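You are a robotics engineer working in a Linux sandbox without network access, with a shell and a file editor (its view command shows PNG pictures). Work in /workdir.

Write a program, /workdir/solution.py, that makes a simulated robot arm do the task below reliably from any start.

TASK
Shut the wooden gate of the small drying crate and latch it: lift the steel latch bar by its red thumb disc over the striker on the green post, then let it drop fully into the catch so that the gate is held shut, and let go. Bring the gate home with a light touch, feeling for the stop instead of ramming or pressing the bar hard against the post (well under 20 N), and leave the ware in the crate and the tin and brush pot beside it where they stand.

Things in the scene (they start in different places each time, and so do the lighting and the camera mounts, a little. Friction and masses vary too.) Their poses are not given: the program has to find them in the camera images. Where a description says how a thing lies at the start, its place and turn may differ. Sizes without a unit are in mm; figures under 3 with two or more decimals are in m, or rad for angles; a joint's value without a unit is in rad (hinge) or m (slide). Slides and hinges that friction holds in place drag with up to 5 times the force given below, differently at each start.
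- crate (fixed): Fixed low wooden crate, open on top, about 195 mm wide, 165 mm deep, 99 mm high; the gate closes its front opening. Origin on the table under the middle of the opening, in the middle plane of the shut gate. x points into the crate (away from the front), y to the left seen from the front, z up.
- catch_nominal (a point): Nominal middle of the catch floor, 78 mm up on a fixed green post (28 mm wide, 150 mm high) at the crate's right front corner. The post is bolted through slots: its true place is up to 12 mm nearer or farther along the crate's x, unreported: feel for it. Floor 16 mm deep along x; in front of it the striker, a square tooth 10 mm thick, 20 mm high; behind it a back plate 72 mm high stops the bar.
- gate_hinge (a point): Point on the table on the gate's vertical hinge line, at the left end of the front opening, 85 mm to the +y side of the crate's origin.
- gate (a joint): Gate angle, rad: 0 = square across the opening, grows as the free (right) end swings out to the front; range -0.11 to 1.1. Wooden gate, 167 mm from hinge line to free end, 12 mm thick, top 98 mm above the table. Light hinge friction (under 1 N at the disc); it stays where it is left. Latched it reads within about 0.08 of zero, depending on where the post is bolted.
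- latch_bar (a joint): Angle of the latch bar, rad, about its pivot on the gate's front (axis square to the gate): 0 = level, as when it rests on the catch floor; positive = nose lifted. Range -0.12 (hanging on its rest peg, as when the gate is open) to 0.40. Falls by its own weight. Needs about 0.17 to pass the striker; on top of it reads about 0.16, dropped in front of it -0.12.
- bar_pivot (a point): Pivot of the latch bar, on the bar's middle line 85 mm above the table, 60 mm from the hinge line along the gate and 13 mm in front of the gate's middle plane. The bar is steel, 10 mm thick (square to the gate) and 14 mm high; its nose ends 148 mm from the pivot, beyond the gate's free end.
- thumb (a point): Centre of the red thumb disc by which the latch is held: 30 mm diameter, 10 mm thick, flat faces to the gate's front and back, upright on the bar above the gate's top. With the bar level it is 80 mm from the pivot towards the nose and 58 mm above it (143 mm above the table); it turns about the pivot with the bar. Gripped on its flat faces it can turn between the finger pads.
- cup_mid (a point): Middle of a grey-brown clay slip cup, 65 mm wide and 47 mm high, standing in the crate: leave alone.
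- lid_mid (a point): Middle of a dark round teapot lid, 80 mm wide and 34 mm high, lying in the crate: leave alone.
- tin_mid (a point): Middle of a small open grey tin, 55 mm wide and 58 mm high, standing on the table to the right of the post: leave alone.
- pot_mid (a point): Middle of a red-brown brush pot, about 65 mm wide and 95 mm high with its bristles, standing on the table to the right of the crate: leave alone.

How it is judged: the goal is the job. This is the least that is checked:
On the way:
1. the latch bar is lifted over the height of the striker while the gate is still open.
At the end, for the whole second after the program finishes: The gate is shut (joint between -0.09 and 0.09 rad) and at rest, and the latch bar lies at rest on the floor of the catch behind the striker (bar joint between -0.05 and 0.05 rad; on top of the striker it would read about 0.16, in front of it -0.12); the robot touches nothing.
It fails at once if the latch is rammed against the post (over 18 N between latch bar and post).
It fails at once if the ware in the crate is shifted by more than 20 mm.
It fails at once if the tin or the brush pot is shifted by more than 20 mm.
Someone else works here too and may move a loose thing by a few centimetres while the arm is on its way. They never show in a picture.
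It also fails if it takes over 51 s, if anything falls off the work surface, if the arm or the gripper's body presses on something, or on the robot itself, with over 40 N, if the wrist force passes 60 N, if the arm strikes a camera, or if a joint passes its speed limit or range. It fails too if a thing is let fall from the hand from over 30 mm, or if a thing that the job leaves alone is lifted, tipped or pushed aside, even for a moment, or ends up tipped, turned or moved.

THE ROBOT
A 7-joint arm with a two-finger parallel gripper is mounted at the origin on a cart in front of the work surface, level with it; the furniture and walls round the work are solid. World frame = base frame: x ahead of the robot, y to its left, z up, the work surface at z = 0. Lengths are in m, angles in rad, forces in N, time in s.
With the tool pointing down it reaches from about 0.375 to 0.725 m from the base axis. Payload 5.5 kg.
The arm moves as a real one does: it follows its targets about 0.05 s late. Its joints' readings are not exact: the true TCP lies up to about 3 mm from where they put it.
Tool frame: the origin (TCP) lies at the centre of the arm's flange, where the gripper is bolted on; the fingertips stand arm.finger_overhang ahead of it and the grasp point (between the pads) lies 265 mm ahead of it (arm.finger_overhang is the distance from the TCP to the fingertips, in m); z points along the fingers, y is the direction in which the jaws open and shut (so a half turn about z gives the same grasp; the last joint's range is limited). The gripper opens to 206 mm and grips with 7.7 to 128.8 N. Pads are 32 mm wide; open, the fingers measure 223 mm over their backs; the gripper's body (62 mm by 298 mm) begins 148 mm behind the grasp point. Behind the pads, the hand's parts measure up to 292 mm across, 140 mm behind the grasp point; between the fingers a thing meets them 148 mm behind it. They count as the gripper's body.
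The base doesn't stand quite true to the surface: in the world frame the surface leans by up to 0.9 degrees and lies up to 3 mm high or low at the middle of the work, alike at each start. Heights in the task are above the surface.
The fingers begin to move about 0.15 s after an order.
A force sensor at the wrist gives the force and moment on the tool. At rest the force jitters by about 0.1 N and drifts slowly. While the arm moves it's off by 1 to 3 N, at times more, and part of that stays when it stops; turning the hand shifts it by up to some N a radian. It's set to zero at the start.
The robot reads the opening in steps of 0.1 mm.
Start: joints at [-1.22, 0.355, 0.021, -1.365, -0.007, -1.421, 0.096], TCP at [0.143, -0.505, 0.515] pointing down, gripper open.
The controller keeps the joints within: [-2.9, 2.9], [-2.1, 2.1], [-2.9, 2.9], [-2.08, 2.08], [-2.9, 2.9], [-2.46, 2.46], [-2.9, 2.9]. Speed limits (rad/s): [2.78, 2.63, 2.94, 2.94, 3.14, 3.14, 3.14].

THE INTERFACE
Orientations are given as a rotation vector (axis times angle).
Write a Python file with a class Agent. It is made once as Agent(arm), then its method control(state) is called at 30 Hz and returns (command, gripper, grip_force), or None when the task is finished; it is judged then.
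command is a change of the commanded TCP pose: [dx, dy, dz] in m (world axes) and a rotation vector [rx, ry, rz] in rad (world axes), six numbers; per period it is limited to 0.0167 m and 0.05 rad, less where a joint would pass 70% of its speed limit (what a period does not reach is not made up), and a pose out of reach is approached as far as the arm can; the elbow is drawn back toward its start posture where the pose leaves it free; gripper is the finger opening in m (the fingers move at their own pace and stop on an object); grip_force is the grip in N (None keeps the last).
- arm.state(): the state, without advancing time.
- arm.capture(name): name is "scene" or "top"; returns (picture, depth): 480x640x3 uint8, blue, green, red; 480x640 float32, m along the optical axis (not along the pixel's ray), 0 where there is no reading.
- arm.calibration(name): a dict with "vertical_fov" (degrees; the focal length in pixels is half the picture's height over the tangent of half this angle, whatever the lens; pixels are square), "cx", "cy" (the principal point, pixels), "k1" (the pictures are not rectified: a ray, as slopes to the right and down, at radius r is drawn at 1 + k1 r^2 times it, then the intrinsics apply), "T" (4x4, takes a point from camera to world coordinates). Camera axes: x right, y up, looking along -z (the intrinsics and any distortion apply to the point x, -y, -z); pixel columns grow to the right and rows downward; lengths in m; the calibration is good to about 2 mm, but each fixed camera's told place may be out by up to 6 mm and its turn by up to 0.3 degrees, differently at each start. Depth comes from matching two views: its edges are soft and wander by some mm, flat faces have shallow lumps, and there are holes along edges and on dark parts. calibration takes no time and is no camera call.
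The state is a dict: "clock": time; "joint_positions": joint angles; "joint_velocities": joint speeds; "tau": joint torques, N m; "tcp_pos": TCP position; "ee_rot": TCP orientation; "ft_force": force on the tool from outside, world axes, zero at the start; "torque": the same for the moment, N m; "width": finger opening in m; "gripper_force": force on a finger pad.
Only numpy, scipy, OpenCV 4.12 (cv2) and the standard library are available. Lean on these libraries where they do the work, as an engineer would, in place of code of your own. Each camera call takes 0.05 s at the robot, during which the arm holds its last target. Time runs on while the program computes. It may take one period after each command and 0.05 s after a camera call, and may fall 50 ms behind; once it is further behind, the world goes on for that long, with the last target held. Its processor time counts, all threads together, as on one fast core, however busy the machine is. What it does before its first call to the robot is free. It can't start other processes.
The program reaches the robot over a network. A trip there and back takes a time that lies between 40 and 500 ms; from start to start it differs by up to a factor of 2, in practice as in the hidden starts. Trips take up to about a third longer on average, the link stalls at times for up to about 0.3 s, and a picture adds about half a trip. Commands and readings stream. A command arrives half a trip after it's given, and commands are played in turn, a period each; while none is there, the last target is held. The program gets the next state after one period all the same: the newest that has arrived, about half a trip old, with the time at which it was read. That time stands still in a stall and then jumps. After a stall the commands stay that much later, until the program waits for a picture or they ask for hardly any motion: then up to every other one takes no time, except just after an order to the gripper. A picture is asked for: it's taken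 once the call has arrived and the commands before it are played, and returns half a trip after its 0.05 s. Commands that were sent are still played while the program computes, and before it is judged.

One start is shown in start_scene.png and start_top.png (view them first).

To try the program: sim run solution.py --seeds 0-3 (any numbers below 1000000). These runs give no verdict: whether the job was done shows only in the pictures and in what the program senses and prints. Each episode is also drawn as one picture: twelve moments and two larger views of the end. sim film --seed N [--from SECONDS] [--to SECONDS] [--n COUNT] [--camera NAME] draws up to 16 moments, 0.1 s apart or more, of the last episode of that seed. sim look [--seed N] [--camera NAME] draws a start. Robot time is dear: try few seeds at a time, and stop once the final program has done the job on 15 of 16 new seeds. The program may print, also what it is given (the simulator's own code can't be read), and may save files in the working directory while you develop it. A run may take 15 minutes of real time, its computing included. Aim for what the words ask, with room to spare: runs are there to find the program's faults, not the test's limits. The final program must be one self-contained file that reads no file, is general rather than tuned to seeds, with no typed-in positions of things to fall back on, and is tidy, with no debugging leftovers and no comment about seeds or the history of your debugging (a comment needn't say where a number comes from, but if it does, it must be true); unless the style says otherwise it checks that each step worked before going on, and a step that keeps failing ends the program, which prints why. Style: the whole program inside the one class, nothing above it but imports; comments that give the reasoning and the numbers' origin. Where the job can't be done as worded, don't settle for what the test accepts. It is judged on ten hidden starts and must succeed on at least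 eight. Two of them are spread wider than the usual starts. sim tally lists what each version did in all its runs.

View /workdir/start_scene.png

View /workdir/start_top.png

```bash
cd /workdir; ls -la; sim --help; sim run --help; sim film --help; sim look --help; python3 -V; nproc
```

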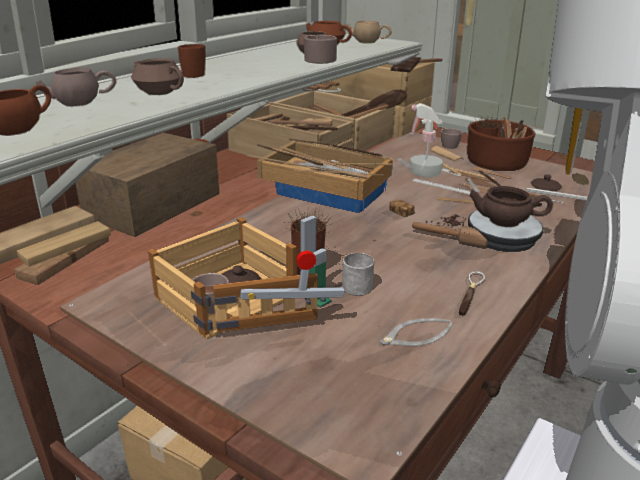

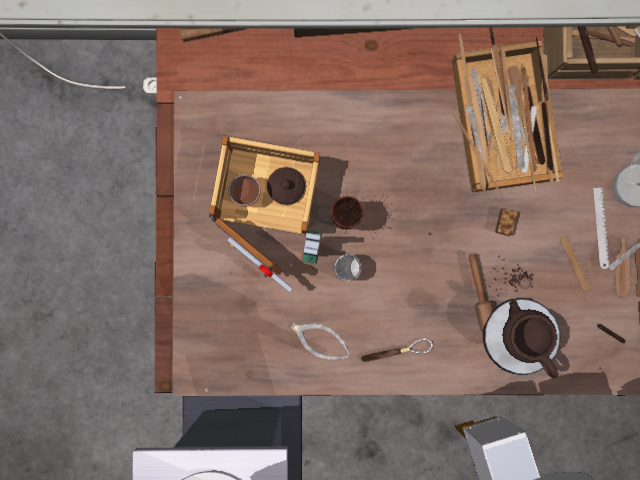

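```text
total 848
drwxr-xr-x  3 agent agent   4096 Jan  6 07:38 .
drwxr-xr-x 23 root  root    4096 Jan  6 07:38 ..
drwxr-xr-x  2 agent agent   4096 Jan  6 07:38 pics
-rw-r--r--  1 agent agent 446572 Jan  1  1970 start_scene.png
-rw-r--r--  1 agent agent 402876 Jan  1  1970 start_top.png
usage: sim [-h] {run,look,film,tally} ...

positional arguments:
  {run,look,film,tally}

options:
  -h, --help            show this help message and exit
usage: sim run [-h] [--seeds SEEDS] [--film] program

positional arguments:
  program

options:
  -h, --help     show this help message and exit
  --seeds SEEDS
  --film
usage: sim film [-h] [--seed SEED] [--from START] [--to STOP] [--n N]
                [--camera CAMERA]

options:
  -h, --help       show this help message and exit
  --seed SEED
  --from START
  --to STOP
  --n N
  --camera CAMERA
usage: sim look [-h] [--seed SEED] [--camera CAMERA]

options:
  -h, --help       show this help message and exit
  --seed SEED
  --camera CAMERA
Python 3.13.15
4
```

```bash
cd /workdir; mkdir -p data; cat > probe.py <<'E'
import numpy as np, pickle, time, os
class Agent:
    def __init__(s, arm):
        s.arm=arm
        print([a for a in dir(arm) if not a.startswith('_')], arm.finger_overhang)
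    def control(s, st):
        d={'st':st}
        for n in ('top','scene'):
            d[n]=[s.arm.capture(n) for _ in range(2)]
            d[n+'_cal']=s.arm.calibration(n)
            print(s.arm.state()['clock'])
        print(st, d['top_cal'], d['scene_cal'])
        k=len(os.listdir('/workdir/data'))
        pickle.dump(d,open('/workdir/data/p%d_%d.pkl'%(k,int(abs(d['top_cal']['T'][0][3])*1e6)),'wb'))
        return None
E
time sim run probe.py --seeds 0-5; ls data pics; sim tally
```

```text
seed 0: ran (2.5 s)
  peaks (forces smoothed over 0.04 s; joint_speed as a share of its limit): {'wrist_N': 0.06, 'joint_speed': 0.0}
  printed:
    ['PlanningError', 'calibration', 'capture', 'finger_overhang', 'state'] 0.2769
    0.5417
    1.1083
    {'clock': 0.0, 'joint_positions': array([-1.2195045 ,  0.35517031,  0.02125484, -1.3659326 , -0.00733337,
           -1.42150603,  0.09550292]), 'joint_velocities': array([-0.00075513, -0.00025161, -0.00038199,  0.00025283,  0.00022557,
            0.00073276,  0.00035063]), 'tau': array([ 2.08016709e-01, -7.25044892e+01, -3.22480994e+00,  2.89137497e+01,
           -2.12254688e+00,  7.15900963e-02,  6.90043244e-02]), 'tcp_pos': array([ 0.14348103, -0.50488934,  0.51500273]), 'ee_rot': array([-2.50619360e+00,  1.89334561e+00,  1.14009993e-03]), 'ft_force': array([0., 0., 0.]), 'torque': array([-0.00215695, -0.0013952 , -0.0032444 ]), 'gripper_force': 0.0, 'width': 0.20563199999999998} {'vertical_fov': 38.79811558628959, 'cx': 313.62870866594466, 'cy': 246.0011156655794, 'k1': 0.041677930403020993, 'T': array([[ 0.0026732 ,  0.99921177, -0.0396068 ,  0.54100822],
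           [-0.99998335,  0.00246852, -0.00521587, -0.20367838],
           [-0.00511399,  0.03962009,  0.99920173,  1.41484795],
           [ 0.        ,  0.        ,  0.        ,  1.        ]])} {'vertical_fov': 44.38710486615757, 'cx': 312.6366112039733, 'cy': 245.53664593774187, 'k1': -0.10587838335890058, 'T': array([[-0.82105911,  0.26496168, -0.5056256 ,  0.07697337],
           [-0.57053666, -0.40991992,  0.71165552,  0.45150131],
           [-0.01870457,  0.87278919,  0.48773883,  0.56326131],
           [ 0.        ,  0.        ,  0.        ,  1.        ]])}
seed 1: ran (2.67 s)
  peaks (forces smoothed over 0.04 s; joint_speed as a share of its limit): {'wrist_N': 0.06, 'joint_speed': 0.0}
  printed:
    ['PlanningError', 'calibration', 'capture', 'finger_overhang', 'state'] 0.2769
    0.5917
    1.275
    {'clock': 0.0, 'joint_positions': array([-1.21950268,  0.35517198,  0.02125231, -1.36593441, -0.00733285,
           -1.42150122,  0.09549932]), 'joint_velocities': array([-6.45360533e-04,  2.71581006e-05,  1.05013036e-03,  9.02204389e-04,
            3.19789898e-04,  1.62986844e-04,  5.65683179e-04]), 'tau': array([ 2.18093874e-01, -7.24295056e+01, -3.18876255e+00,  2.90030093e+01,
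           -2.05575237e+00,  1.00389083e-01,  6.78302816e-02]), 'tcp_pos': array([ 0.14348119, -0.50488983,  0.5150013 ]), 'ee_rot': array([-2.50619720e+00,  1.89334248e+00,  1.13861491e-03]), 'ft_force': array([0., 0., 0.]), 'torque': array([ 0.0032016 , -0.00732512,  0.00216721]), 'gripper_force': 0.0, 'width': 0.20563199999999998} {'vertical_fov': 38.79811558628959, 'cx': 313.62870866594466, 'cy': 246.0011156655794, 'k1': 0.041677930403020993, 'T': array([[-1.92872483e-02,  9.99701050e-01, -1.50270577e-02,
             5.40739609e-01],
           [-9.99813943e-01, -1.92893776e-02,  3.24691957e-06,
            -2.14339533e-01],
           [-2.86616641e-04,  1.50243244e-02,  9.99887087e-01,
             1.41029705e+00],
           [ 0.00000000e+00,  0.00000000e+00,  0.00000000e+00,
             1.00000000e+00]])} {'vertical_fov': 44.38710486615757, 'cx': 312.6366112039733, 'cy': 245.53664593774187, 'k1': -0.10587838335890058, 'T': array([[-7.94262166e-01,  2.98314381e-01, -5.29297782e-01,
             9.31707609e-02],
           [-6.07574577e-01, -3.91213939e-01,  6.91234250e-01,
             4.69868884e-01],
           [-8.63553119e-04,  8.70609088e-01,  4.91974664e-01,
             5.65889590e-01],
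           [ 0.00000000e+00,  0.00000000e+00,  0.00000000e+00,
             1.00000000e+00]])}
seed 2: ran (2.48 s)
  peaks (forces smoothed over 0.04 s; joint_speed as a share of its limit): {'wrist_N': 0.06, 'joint_speed': 0.0}
  printed:
    ['PlanningError', 'calibration', 'capture', 'finger_overhang', 'state'] 0.2769
    0.5333
    1.1
    {'clock': 0.0, 'joint_positions': array([-1.21950023,  0.35517204,  0.02125348, -1.36593277, -0.00733483,
           -1.42149976,  0.09550053]), 'joint_velocities': array([ 0.00046343,  0.00032665,  0.00068952, -0.00029441,  0.00022713,
           -0.00022002,  0.00033365]), 'tau': array([ 2.06663975e-01, -7.24983321e+01, -3.30083159e+00,  2.89129318e+01,
           -2.10200430e+00,  7.66791319e-02, -1.21023810e-02]), 'tcp_pos': array([ 0.14348285, -0.50489025,  0.51500192]), 'ee_rot': array([-2.50620200e+00,  1.89334096e+00,  1.13581743e-03]), 'ft_force': array([0., 0., 0.]), 'torque': array([ 0.00080631,  0.00420659, -0.00229106]), 'gripper_force': 0.0, 'width': 0.20563199999999998} {'vertical_fov': 38.79811558628959, 'cx': 313.62870866594466, 'cy': 246.0011156655794, 'k1': 0.041677930403020993, 'T': array([[-0.02951147,  0.99886473, -0.03739408,  0.52729851],
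           [-0.99950901, -0.02988314, -0.00941961, -0.22205255],
           [-0.01052637,  0.03709773,  0.9992562 ,  1.4392512 ],
           [ 0.        ,  0.        ,  0.        ,  1.        ]])} {'vertical_fov': 44.38710486615757, 'cx': 312.6366112039733, 'cy': 245.53664593774187, 'k1': -0.10587838335890058, 'T': array([[-0.80193706,  0.30026847, -0.51646472,  0.07239391],
           [-0.59738068, -0.39470149,  0.69810247,  0.45114519],
           [ 0.00576877,  0.86836028,  0.49590034,  0.57189722],
           [ 0.        ,  0.        ,  0.        ,  1.        ]])}
seed 3: ran (2.6 s)
  peaks (forces smoothed over 0.04 s; joint_speed as a share of its limit): {'wrist_N': 0.06, 'joint_speed': 0.0}
  printed:
    ['PlanningError', 'calibration', 'capture', 'finger_overhang', 'state'] 0.2769
    0.5833
    1.2167
    {'clock': 0.0, 'joint_positions': array([-1.21950199,  0.35517171,  0.02125166, -1.36593297, -0.0073304 ,
           -1.42150218,  0.09550111]), 'joint_velocities': array([ 7.16126779e-05,  4.74800022e-04,  9.15397215e-05, -1.19636545e-04,
           -1.36542299e-04, -8.63516458e-04,  2.35760823e-04]), 'tau': array([  0.28279196, -72.46631145,  -3.26168344,  28.84445271,
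            -2.10395374,   0.12020154,   0.0834797 ]), 'tcp_pos': array([ 0.14348171, -0.50488967,  0.51500183]), 'ee_rot': array([-2.50619404e+00,  1.89334420e+00,  1.13582827e-03]), 'ft_force': array([0., 0., 0.]), 'torque': array([-0.00213081, -0.00296221, -0.00452973]), 'gripper_force': 0.0, 'width': 0.20563199999999998} {'vertical_fov': 38.79811558628959, 'cx': 313.62870866594466, 'cy': 246.0011156655794, 'k1': 0.041677930403020993, 'T': array([[-0.01258443,  0.99965736, -0.02295209,  0.5424976 ],
           [-0.99987753, -0.01279415, -0.00901322, -0.22244504],
           [-0.00930378,  0.02283585,  0.99969594,  1.43401432],
           [ 0.        ,  0.        ,  0.        ,  1.        ]])} {'vertical_fov': 44.38710486615757, 'cx': 312.6366112039733, 'cy': 245.53664593774187, 'k1': -0.10587838335890058, 'T': array([[-0.7920956 ,  0.31571944, -0.52240387,  0.08198913],
           [-0.60991787, -0.37547345,  0.6978681 ,  0.46279359],
           [ 0.02418174,  0.8714017 ,  0.48997379,  0.57614221],
           [ 0.        ,  0.        ,  0.        ,  1.        ]])}
seed 4: ran (2.38 s)
  peaks (forces smoothed over 0.04 s; joint_speed as a share of its limit): {'wrist_N': 0.06, 'joint_speed': 0.0}
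  printed:
    ['PlanningError', 'calibration', 'capture', 'finger_overhang', 'state'] 0.2769
    0.4583
    0.9917
    {'clock': 0.0, 'joint_positions': array([-1.21950225,  0.35517205,  0.02125296, -1.36593151, -0.00733247,
           -1.4215023 ,  0.09549716]), 'joint_velocities': array([-0.00022152, -0.00027407, -0.00010494,  0.00042986,  0.00015135,
           -0.00055715,  0.00023381]), 'tau': array([ 2.33573170e-01, -7.25590167e+01, -3.28908491e+00,  2.89266829e+01,
           -2.13806474e+00,  1.75393621e-01, -3.02671681e-02]), 'tcp_pos': array([ 0.14348195, -0.50489021,  0.51500225]), 'ee_rot': array([-2.50620048e+00,  1.89333879e+00,  1.13579231e-03]), 'ft_force': array([0., 0., 0.]), 'torque': array([ 0.00841359, -0.00604299,  0.00903524]), 'gripper_force': 0.0, 'width': 0.20563199999999998} {'vertical_fov': 38.79811558628959, 'cx': 313.62870866594466, 'cy': 246.0011156655794, 'k1': 0.041677930403020993, 'T': array([[-3.29137010e-02,  9.98585681e-01, -4.17531620e-02,
             5.42895746e-01],
           [-9.99458033e-01, -3.28610290e-02,  1.94739371e-03,
            -2.16110522e-01],
           [ 5.72587605e-04,  4.17946291e-02,  9.99126059e-01,
             1.40686160e+00],
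           [ 0.00000000e+00,  0.00000000e+00,  0.00000000e+00,
             1.00000000e+00]])} {'vertical_fov': 44.38710486615757, 'cx': 312.6366112039733, 'cy': 245.53664593774187, 'k1': -0.10587838335890058, 'T': array([[-0.80343753,  0.30720798, -0.51001117,  0.08859114],
           [-0.59528365, -0.3983645 ,  0.69781309,  0.47352847],
           [ 0.0112034 ,  0.86425053,  0.50293687,  0.58761537],
           [ 0.        ,  0.        ,  0.        ,  1.        ]])}
seed 5: ran (2.83 s)
  peaks (forces smoothed over 0.04 s; joint_speed as a share of its limit): {'wrist_N': 0.06, 'joint_speed': 0.0}
  printed:
    ['PlanningError', 'calibration', 'capture', 'finger_overhang', 'state'] 0.2769
    0.775
    1.4417
    {'clock': 0.0, 'joint_positions': array([-1.21950186,  0.35517012,  0.02125249, -1.36593575, -0.00733213,
           -1.42150459,  0.09549661]), 'joint_velocities': array([-0.00037267, -0.00060612,  0.00046794,  0.00024113,  0.00019433,
           -0.00135352, -0.00020139]), 'tau': array([ 2.64848676e-01, -7.25772290e+01, -3.22036117e+00,  2.88099382e+01,
           -2.15159573e+00,  5.80570566e-02,  9.96040306e-02]), 'tcp_pos': array([ 0.14348135, -0.50488842,  0.51500173]), 'ee_rot': array([-2.50619891e+00,  1.89333667e+00,  1.14182193e-03]), 'ft_force': array([0., 0., 0.]), 'torque': array([-0.00071104,  0.00190324,  0.00305092]), 'gripper_force': 0.0, 'width': 0.20563199999999998} {'vertical_fov': 38.79811558628959, 'cx': 313.62870866594466, 'cy': 246.0011156655794, 'k1': 0.041677930403020993, 'T': array([[-0.01988965,  0.99865342, -0.0479139 ,  0.51761399],
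           [-0.9997955 , -0.02004188, -0.00269878, -0.21612242],
           [-0.00365543,  0.04785042,  0.99884782,  1.4371228 ],
           [ 0.        ,  0.        ,  0.        ,  1.        ]])} {'vertical_fov': 44.38710486615757, 'cx': 312.6366112039733, 'cy': 245.53664593774187, 'k1': -0.10587838335890058, 'T': array([[-0.79456049,  0.27466585, -0.54150928,  0.08388925],
           [-0.60714528, -0.36960543,  0.70339636,  0.47915247],
           [-0.00694581,  0.88766576,  0.46043595,  0.56463997],
           [ 0.        ,  0.        ,  0.        ,  1.        ]])}
6 run
data:
p0_541008.pkl
p1_527298.pkl
p2_542497.pkl
p3_540739.pkl
p4_542895.pkl
p5_517613.pkl

pics:
version 1, probe.py: 6 runs, on seeds 0-5; peak wrist force 0 N, highest fall 0 mm, largest shift of a thing to be left alone 0 mm
The program as it stands hasn't run.

real	0m16.395s
user	0m0.022s
sys	0m0.017s
```

```bash
cd /workdir; cat > v.py <<'E'
import pickle,glob,cv2,numpy as np
rows=[];rows2=[]
for f in sorted(glob.glob('data/p*.pkl')):
    d=pickle.load(open(f,'rb'))
    im,dp=d['top'][0]
    r=(im[...,2].astype(int)>130)&(im[...,1]<50)&(im[...,0]<50)
    ys,xs=np.nonzero(r[100:380,150:450]); cx,cy=int(np.median(xs))+150,int(np.median(ys))+100
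    a=im[cy-110:cy+50,cx-80:cx+100]; b=dp[cy-110:cy+50,cx-80:cx+100]
    bb=cv2.applyColorMap(np.clip((np.median(b)-b+.02)/.2*255,0,255).astype(np.uint8),cv2.COLORMAP_JET);bb[b==0]=0
    rows.append(cv2.resize(np.vstack([a,bb]),None,fx=3.4,fy=3.4,interpolation=cv2.INTER_NEAREST))
    im,dp=d['scene'][0]
    r=(im[...,2].astype(int)>130)&(im[...,1]<40)&(im[...,0]<40)
    ys,xs=np.nonzero(r[180:]); cx,cy=int(np.median(xs)),int(np.median(ys))+180
    a=im[cy-70:cy+110,cx-140:cx+70]; b=dp[cy-70:cy+110,cx-140:cx+70]
    bb=cv2.applyColorMap(np.clip((dp[cy,cx]-b+.2)/.3*255,0,255).astype(np.uint8),cv2.COLORMAP_JET);bb[b==0]=0
    rows2.append(cv2.resize(np.vstack([a,bb]),None,fx=3,fy=3,interpolation=cv2.INTER_NEAREST))
cv2.imwrite('a.png',np.hstack(rows[:3]));cv2.imwrite('b.png',np.hstack(rows2[:3]));cv2.imwrite('c.png',np.hstack(rows[3:]));cv2.imwrite('d.png',np.hstack(rows2[3:]))
E
python3 v.py; python3 -c "import matplotlib"
```

View /workdir/a.png

View /workdir/b.png

View /workdir/c.png

View /workdir/d.png

```text
Traceback (most recent call last):
  File "<string>", line 1, in <module>
    import matplotlib
ModuleNotFoundError: No module named 'matplotlib'
```

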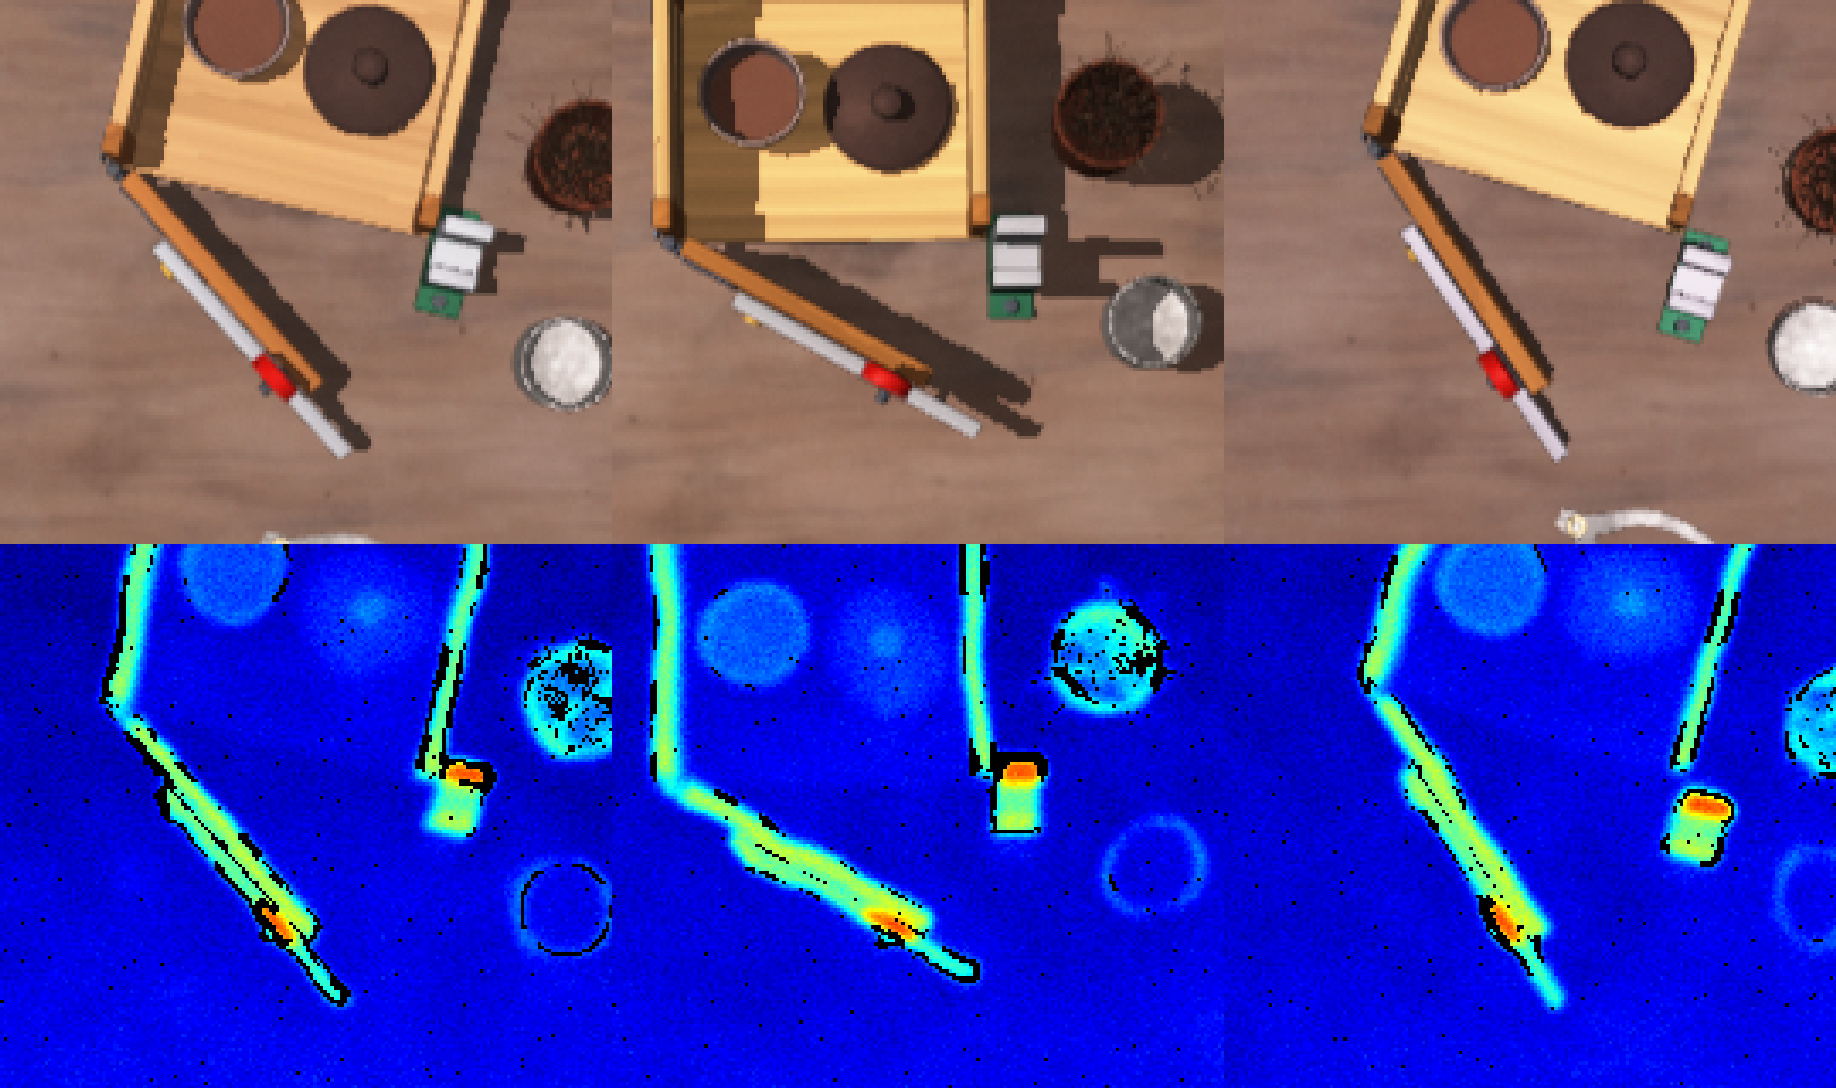

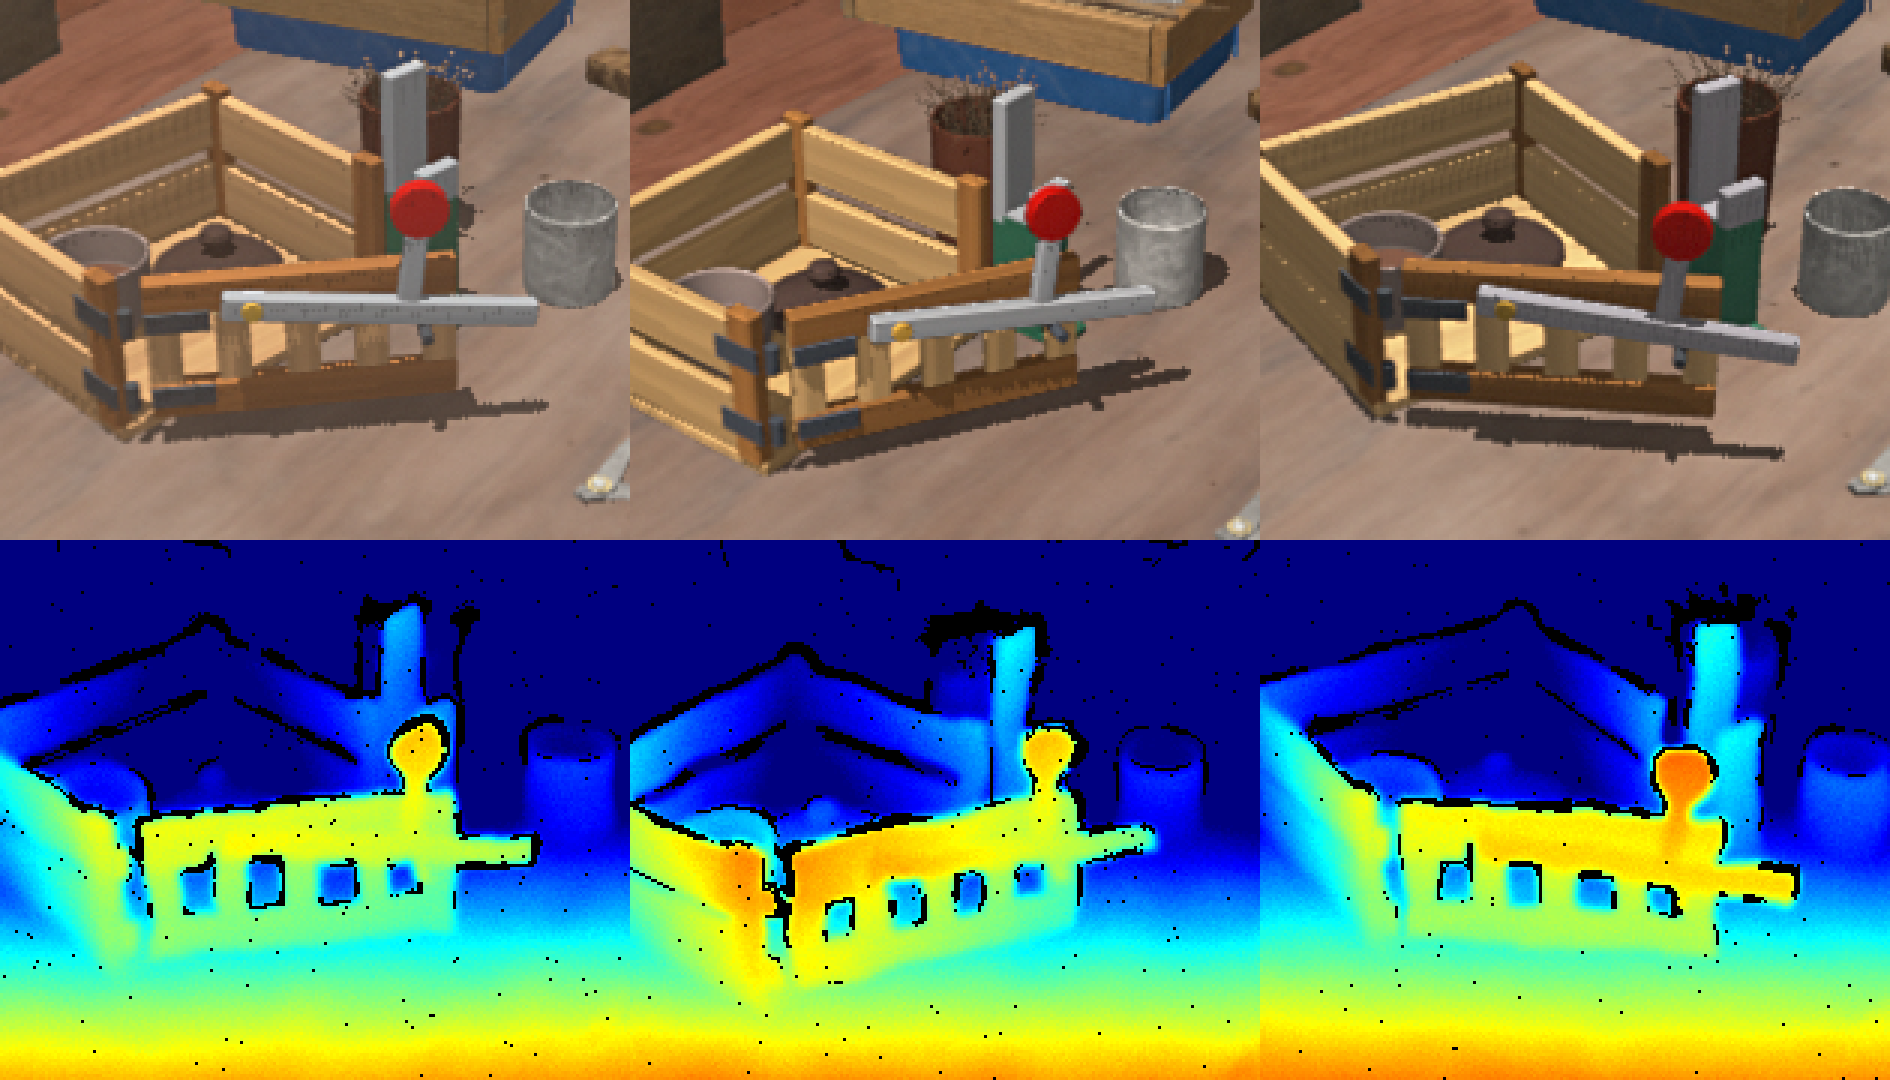

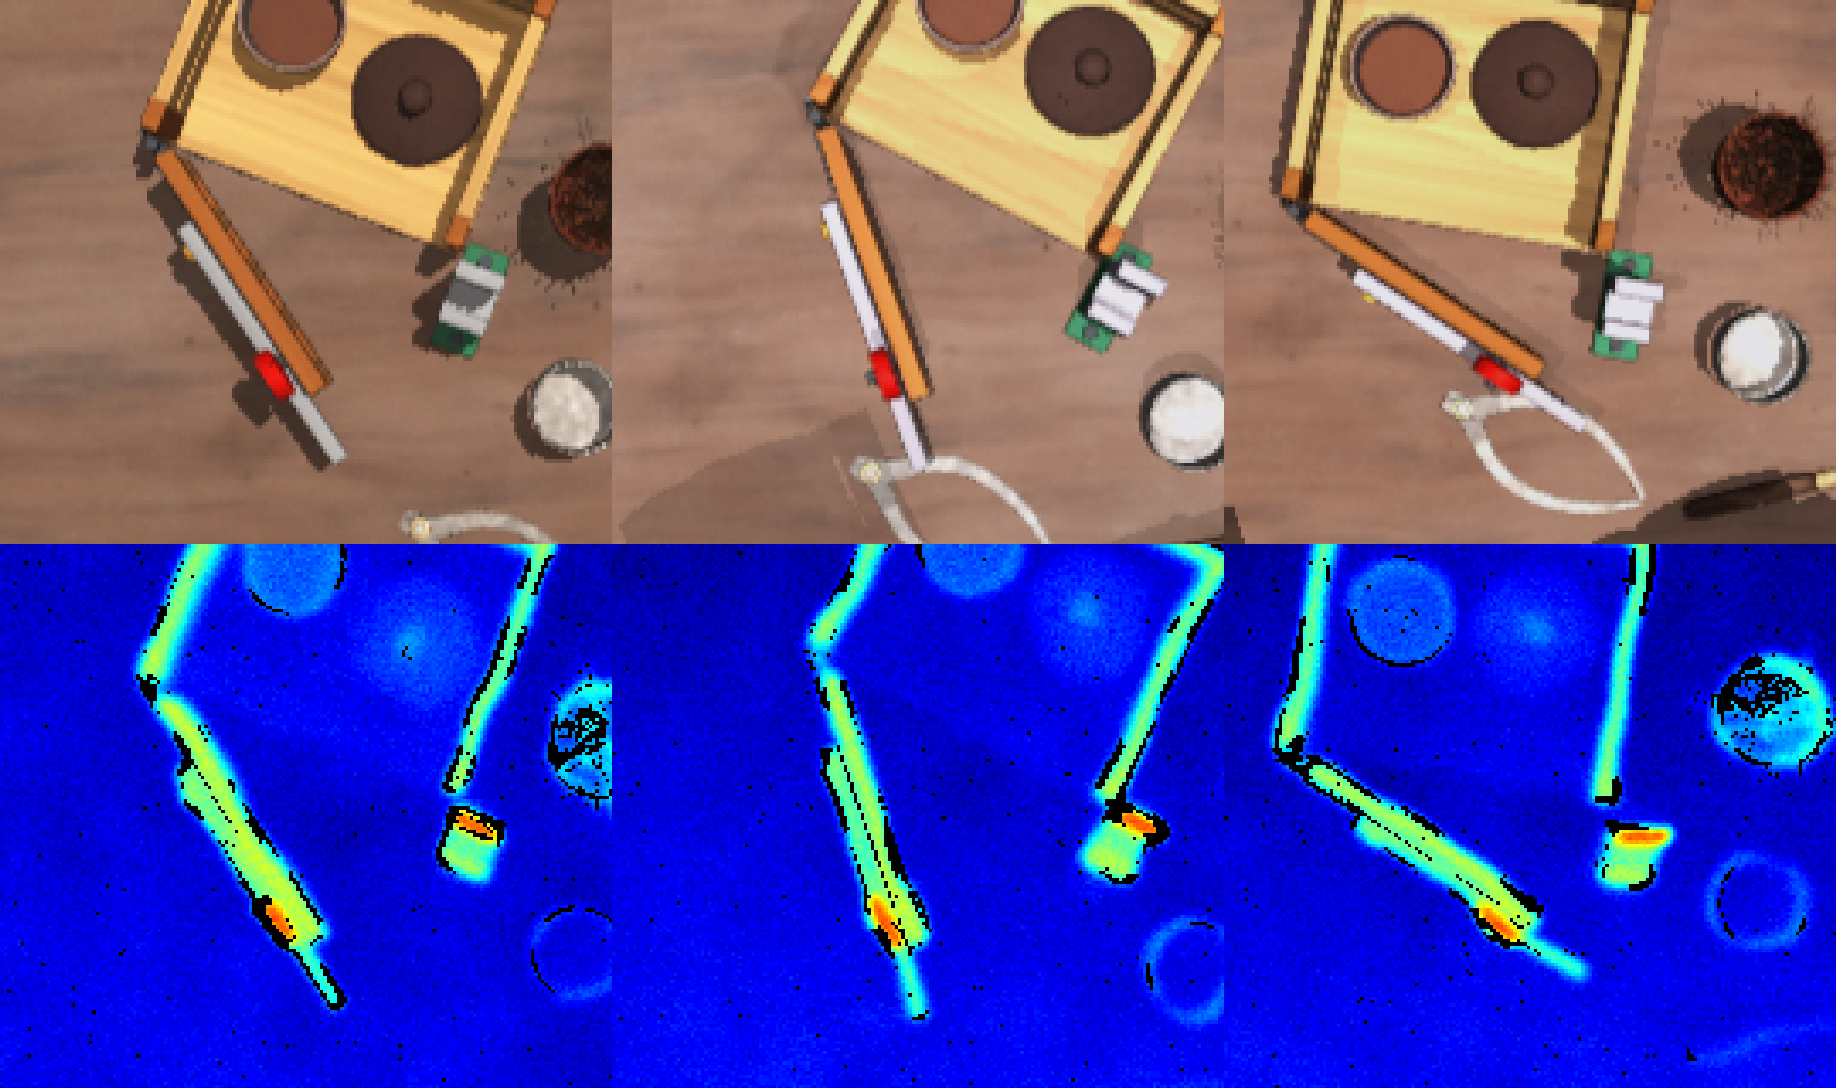

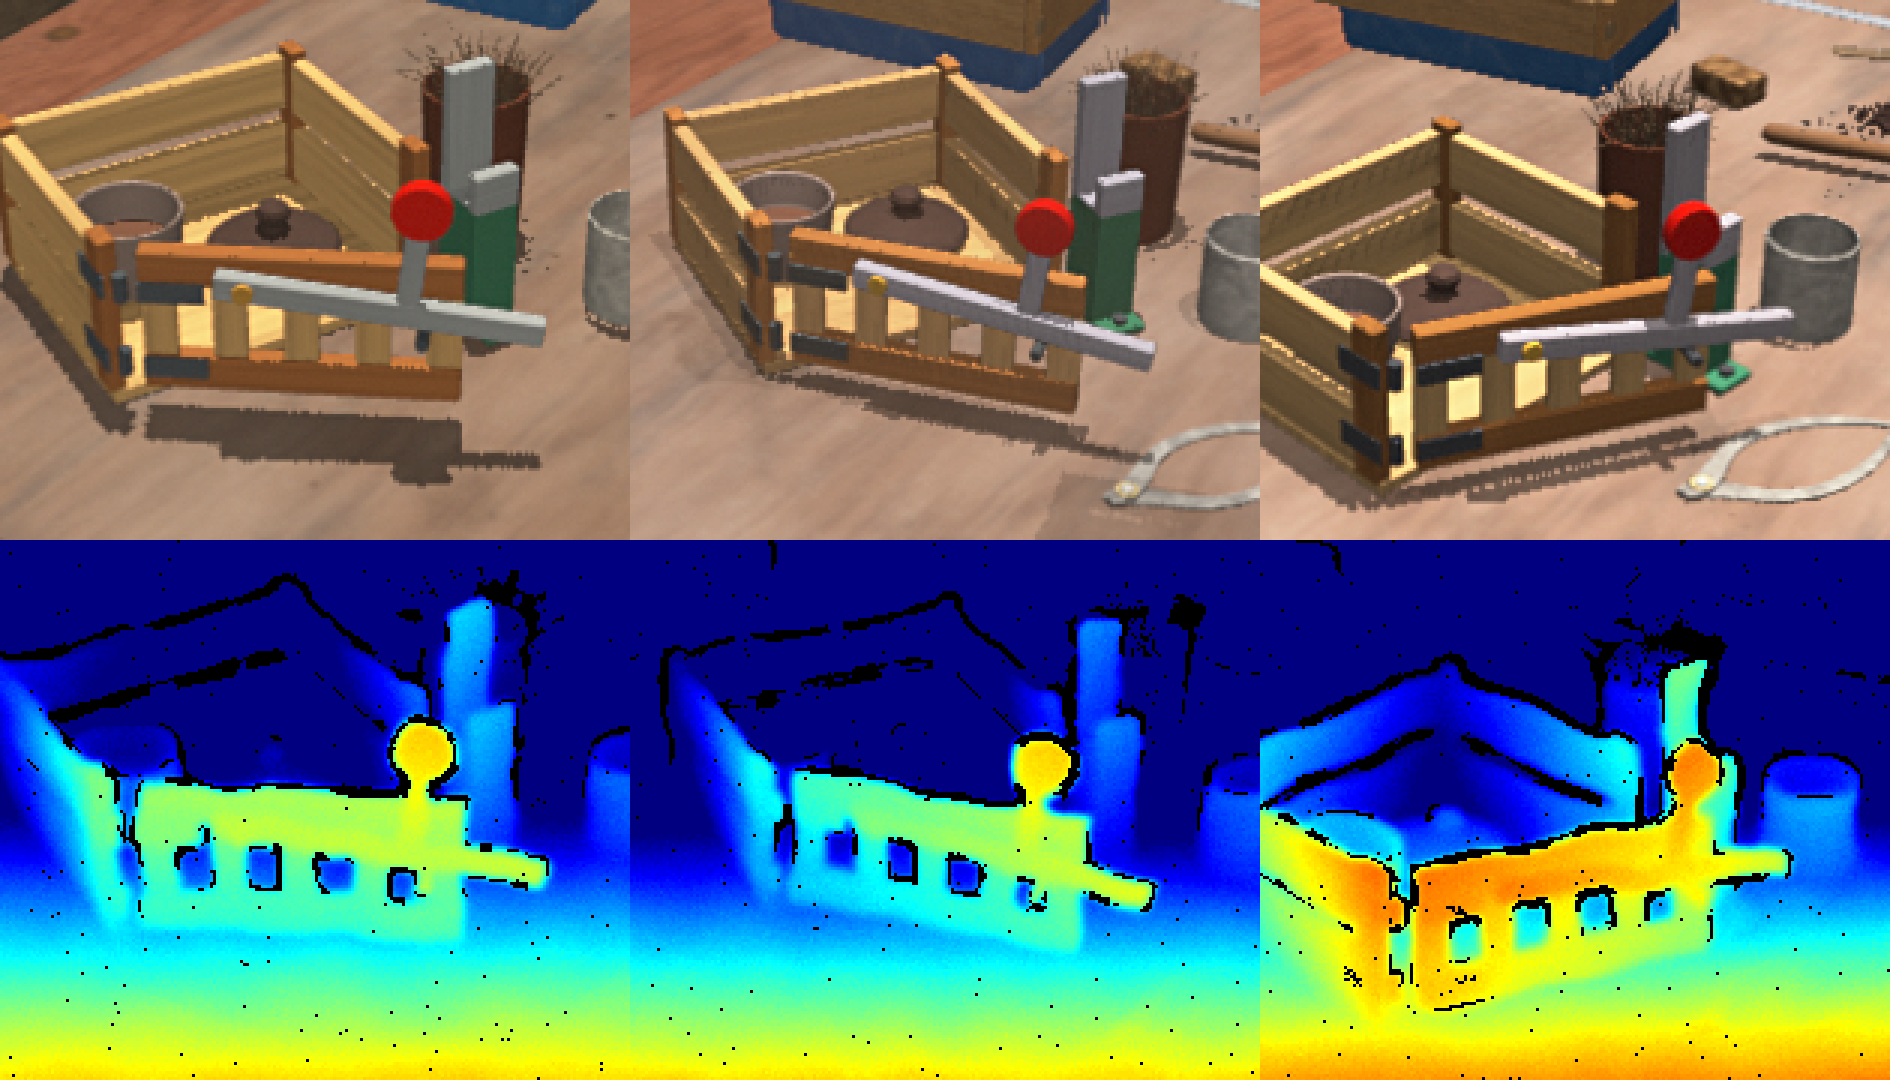

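```bash
cd /workdir; cat > per.py <<'E'
import pickle,glob,cv2,numpy as np,time
from scipy import optimize, ndimage
class Cam:
    def __init__(s,c):
        f=240/np.tan(np.radians(c['vertical_fov'])/2)
        s.K=np.array([[f,0,c['cx']],[0,f,c['cy']],[0,0,1]]);s.D=np.array([c['k1'],0,0,0.])
        s.R=c['T'][:3,:3]*[1,-1,-1];s.o=c['T'][:3,3]
        uv=np.stack(np.meshgrid(np.arange(640.),np.arange(480.)),-1)
        s.rays=s.ray(uv).reshape(480,640,3)
    def ray(s,uv):
        n=cv2.undistortPoints(np.asarray(uv,float).reshape(-1,1,2),s.K,s.D)[:,0]
        return np.c_[n,np.ones(len(n))]@s.R.T
    def proj(s,P):
        c=(P-s.o)@s.R;n=c[...,:2]/c[...,2:]
        return n*(1+s.D[0]*(n**2).sum(-1,keepdims=True))*s.K[0,0]+s.K[:2,2]
def plane(P,c):
    m=(np.linalg.norm(P[...,:2]-c[:2],axis=-1)<.25)&(abs(P[...,2])<.025)
    Q=P[m][::5];A=np.c_[Q[:,:2]-c[:2],np.ones(len(Q))];k=np.ones(len(Q),bool)
    for t in(.01,.005,.003,.003):
        w=np.linalg.lstsq(A[k],Q[k,2],rcond=None)[0];k=abs(A@w-Q[:,2])<t
    return w,np.std((A@w-Q[:,2])[k])
def red(im):
    i=im.astype(float);return (i[...,2]>70)&(i[...,2]>2.8*np.maximum(i[...,0],i[...,1]))
if __name__=='__main__':
  out=[]
  for f in sorted(glob.glob('data/p*.pkl')):
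    d=pickle.load(open(f,'rb'));print(f)
    for n in('top','scene'):
        c=Cam(d[n+'_cal']);im,dp=d[n][0]
        P=c.o+c.rays*dp[...,None]
        N,L,st,ce=cv2.connectedComponentsWithStats(red(im).astype(np.uint8))
        for i in range(1,N):
            if st[i,4]<25: continue
            m=(L==i)&(dp>0)
            if m.sum()<5: continue
            p=np.median(P[m],0)
            if not .1<p[2]<.17: continue
            w,sd=plane(P,np.array([.55,-.05,0]))
            r=c.ray(ce[i])[0];z=(.133 if n=='scene' else .138)+w[2]+w[:2]@(p[:2]-[.55,-.05])
            print(n,st[i,4],p.round(4),(c.o+r*(z-c.o[2])/r[2]).round(4),w.round(4),round(sd,4),np.median(im[L==i],0), np.std((dp-d[n][1][1])[(dp>0)&(d[n][1][1]>0)&(dp<1.5)]))
        if n=='top': out.append(cv2.cvtColor(im,cv2.COLOR_BGR2HSV)[100:340,150:400,1])
  cv2.imwrite('a.png',cv2.resize(np.vstack([np.hstack(out[:3]),np.hstack(out[3:6])]),None,fx=2.4,fy=2.4))
E
python3 per.py
```

View /workdir/a.png

```text
data/p0_541008.pkl
top 77 [ 0.5085 -0.1809  0.1245] [ 0.5103 -0.1775  0.1358] [-0.0076 -0.0089 -0.0036] 0.0017 [ 21.  25. 208.] 0.0054764803
scene 290 [ 0.4999 -0.1776  0.1313] [ 0.5006 -0.1795  0.1323] [-0.0137  0.0071 -0.0004] 0.0013 [ 34.  40. 142.] 0.0053621535
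data/p1_527298.pkl
top 76 [ 0.5418 -0.1993  0.1264] [ 0.5401 -0.2002  0.1417] [ 0.     -0.0019  0.0035] 0.0017 [ 18.   23.  187.5] 0.0056795166
scene 257 [ 0.533  -0.1935  0.1258] [ 0.5333 -0.1976  0.1247] [-0.0098  0.011  -0.0069] 0.0013 [ 14.  17. 138.] 0.005633532
data/p2_542497.pkl
top 83 [ 0.4966 -0.1486  0.1301] [ 0.4981 -0.1464  0.1407] [-0.0029 -0.0157  0.001 ] 0.0017 [ 20.  23. 192.] 0.0055584367
scene 319 [ 0.4975 -0.1371  0.1323] [ 0.4987 -0.1379  0.1347] [-0.0076 -0.0028  0.0011] 0.0013 [ 14.  17. 106.] 0.0054195873
data/p3_540739.pkl
top 91 [ 0.4949 -0.0998  0.1274] [ 0.4952 -0.0976  0.1339] [-0.0018 -0.0089 -0.0046] 0.0017 [ 14.  21. 200.] 0.0052881204
scene 338 [ 0.5    -0.103   0.1284] [ 0.5017 -0.1042  0.129 ] [-0.0056 -0.0041 -0.0045] 0.0015 [ 15.   22.  147.5] 0.005507692
data/p4_542895.pkl
top 79 [ 0.4625 -0.1901  0.1202] [ 0.4619 -0.1902  0.1339] [-0.0101 -0.0098 -0.0064] 0.0017 [ 21.  25. 214.] 0.0052445573
scene 289 [ 0.4668 -0.1899  0.1363] [ 0.4675 -0.1944  0.1334] [-0.0134  0.0008 -0.0006] 0.0013 [ 24.  32. 126.] 0.005632113
data/p5_517613.pkl
top 77 [ 0.4274 -0.2025  0.1144] [ 0.4286 -0.2024  0.1355] [-0.0066 -0.0211 -0.0065] 0.0017 [ 17.  23. 203.] 0.0052723847
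scene 286 [ 0.4317 -0.2013  0.1338] [ 0.4334 -0.2006  0.1356] [-0.01   -0.0047  0.0007] 0.0014 [ 11.  14. 103.] 0.0060977954
```

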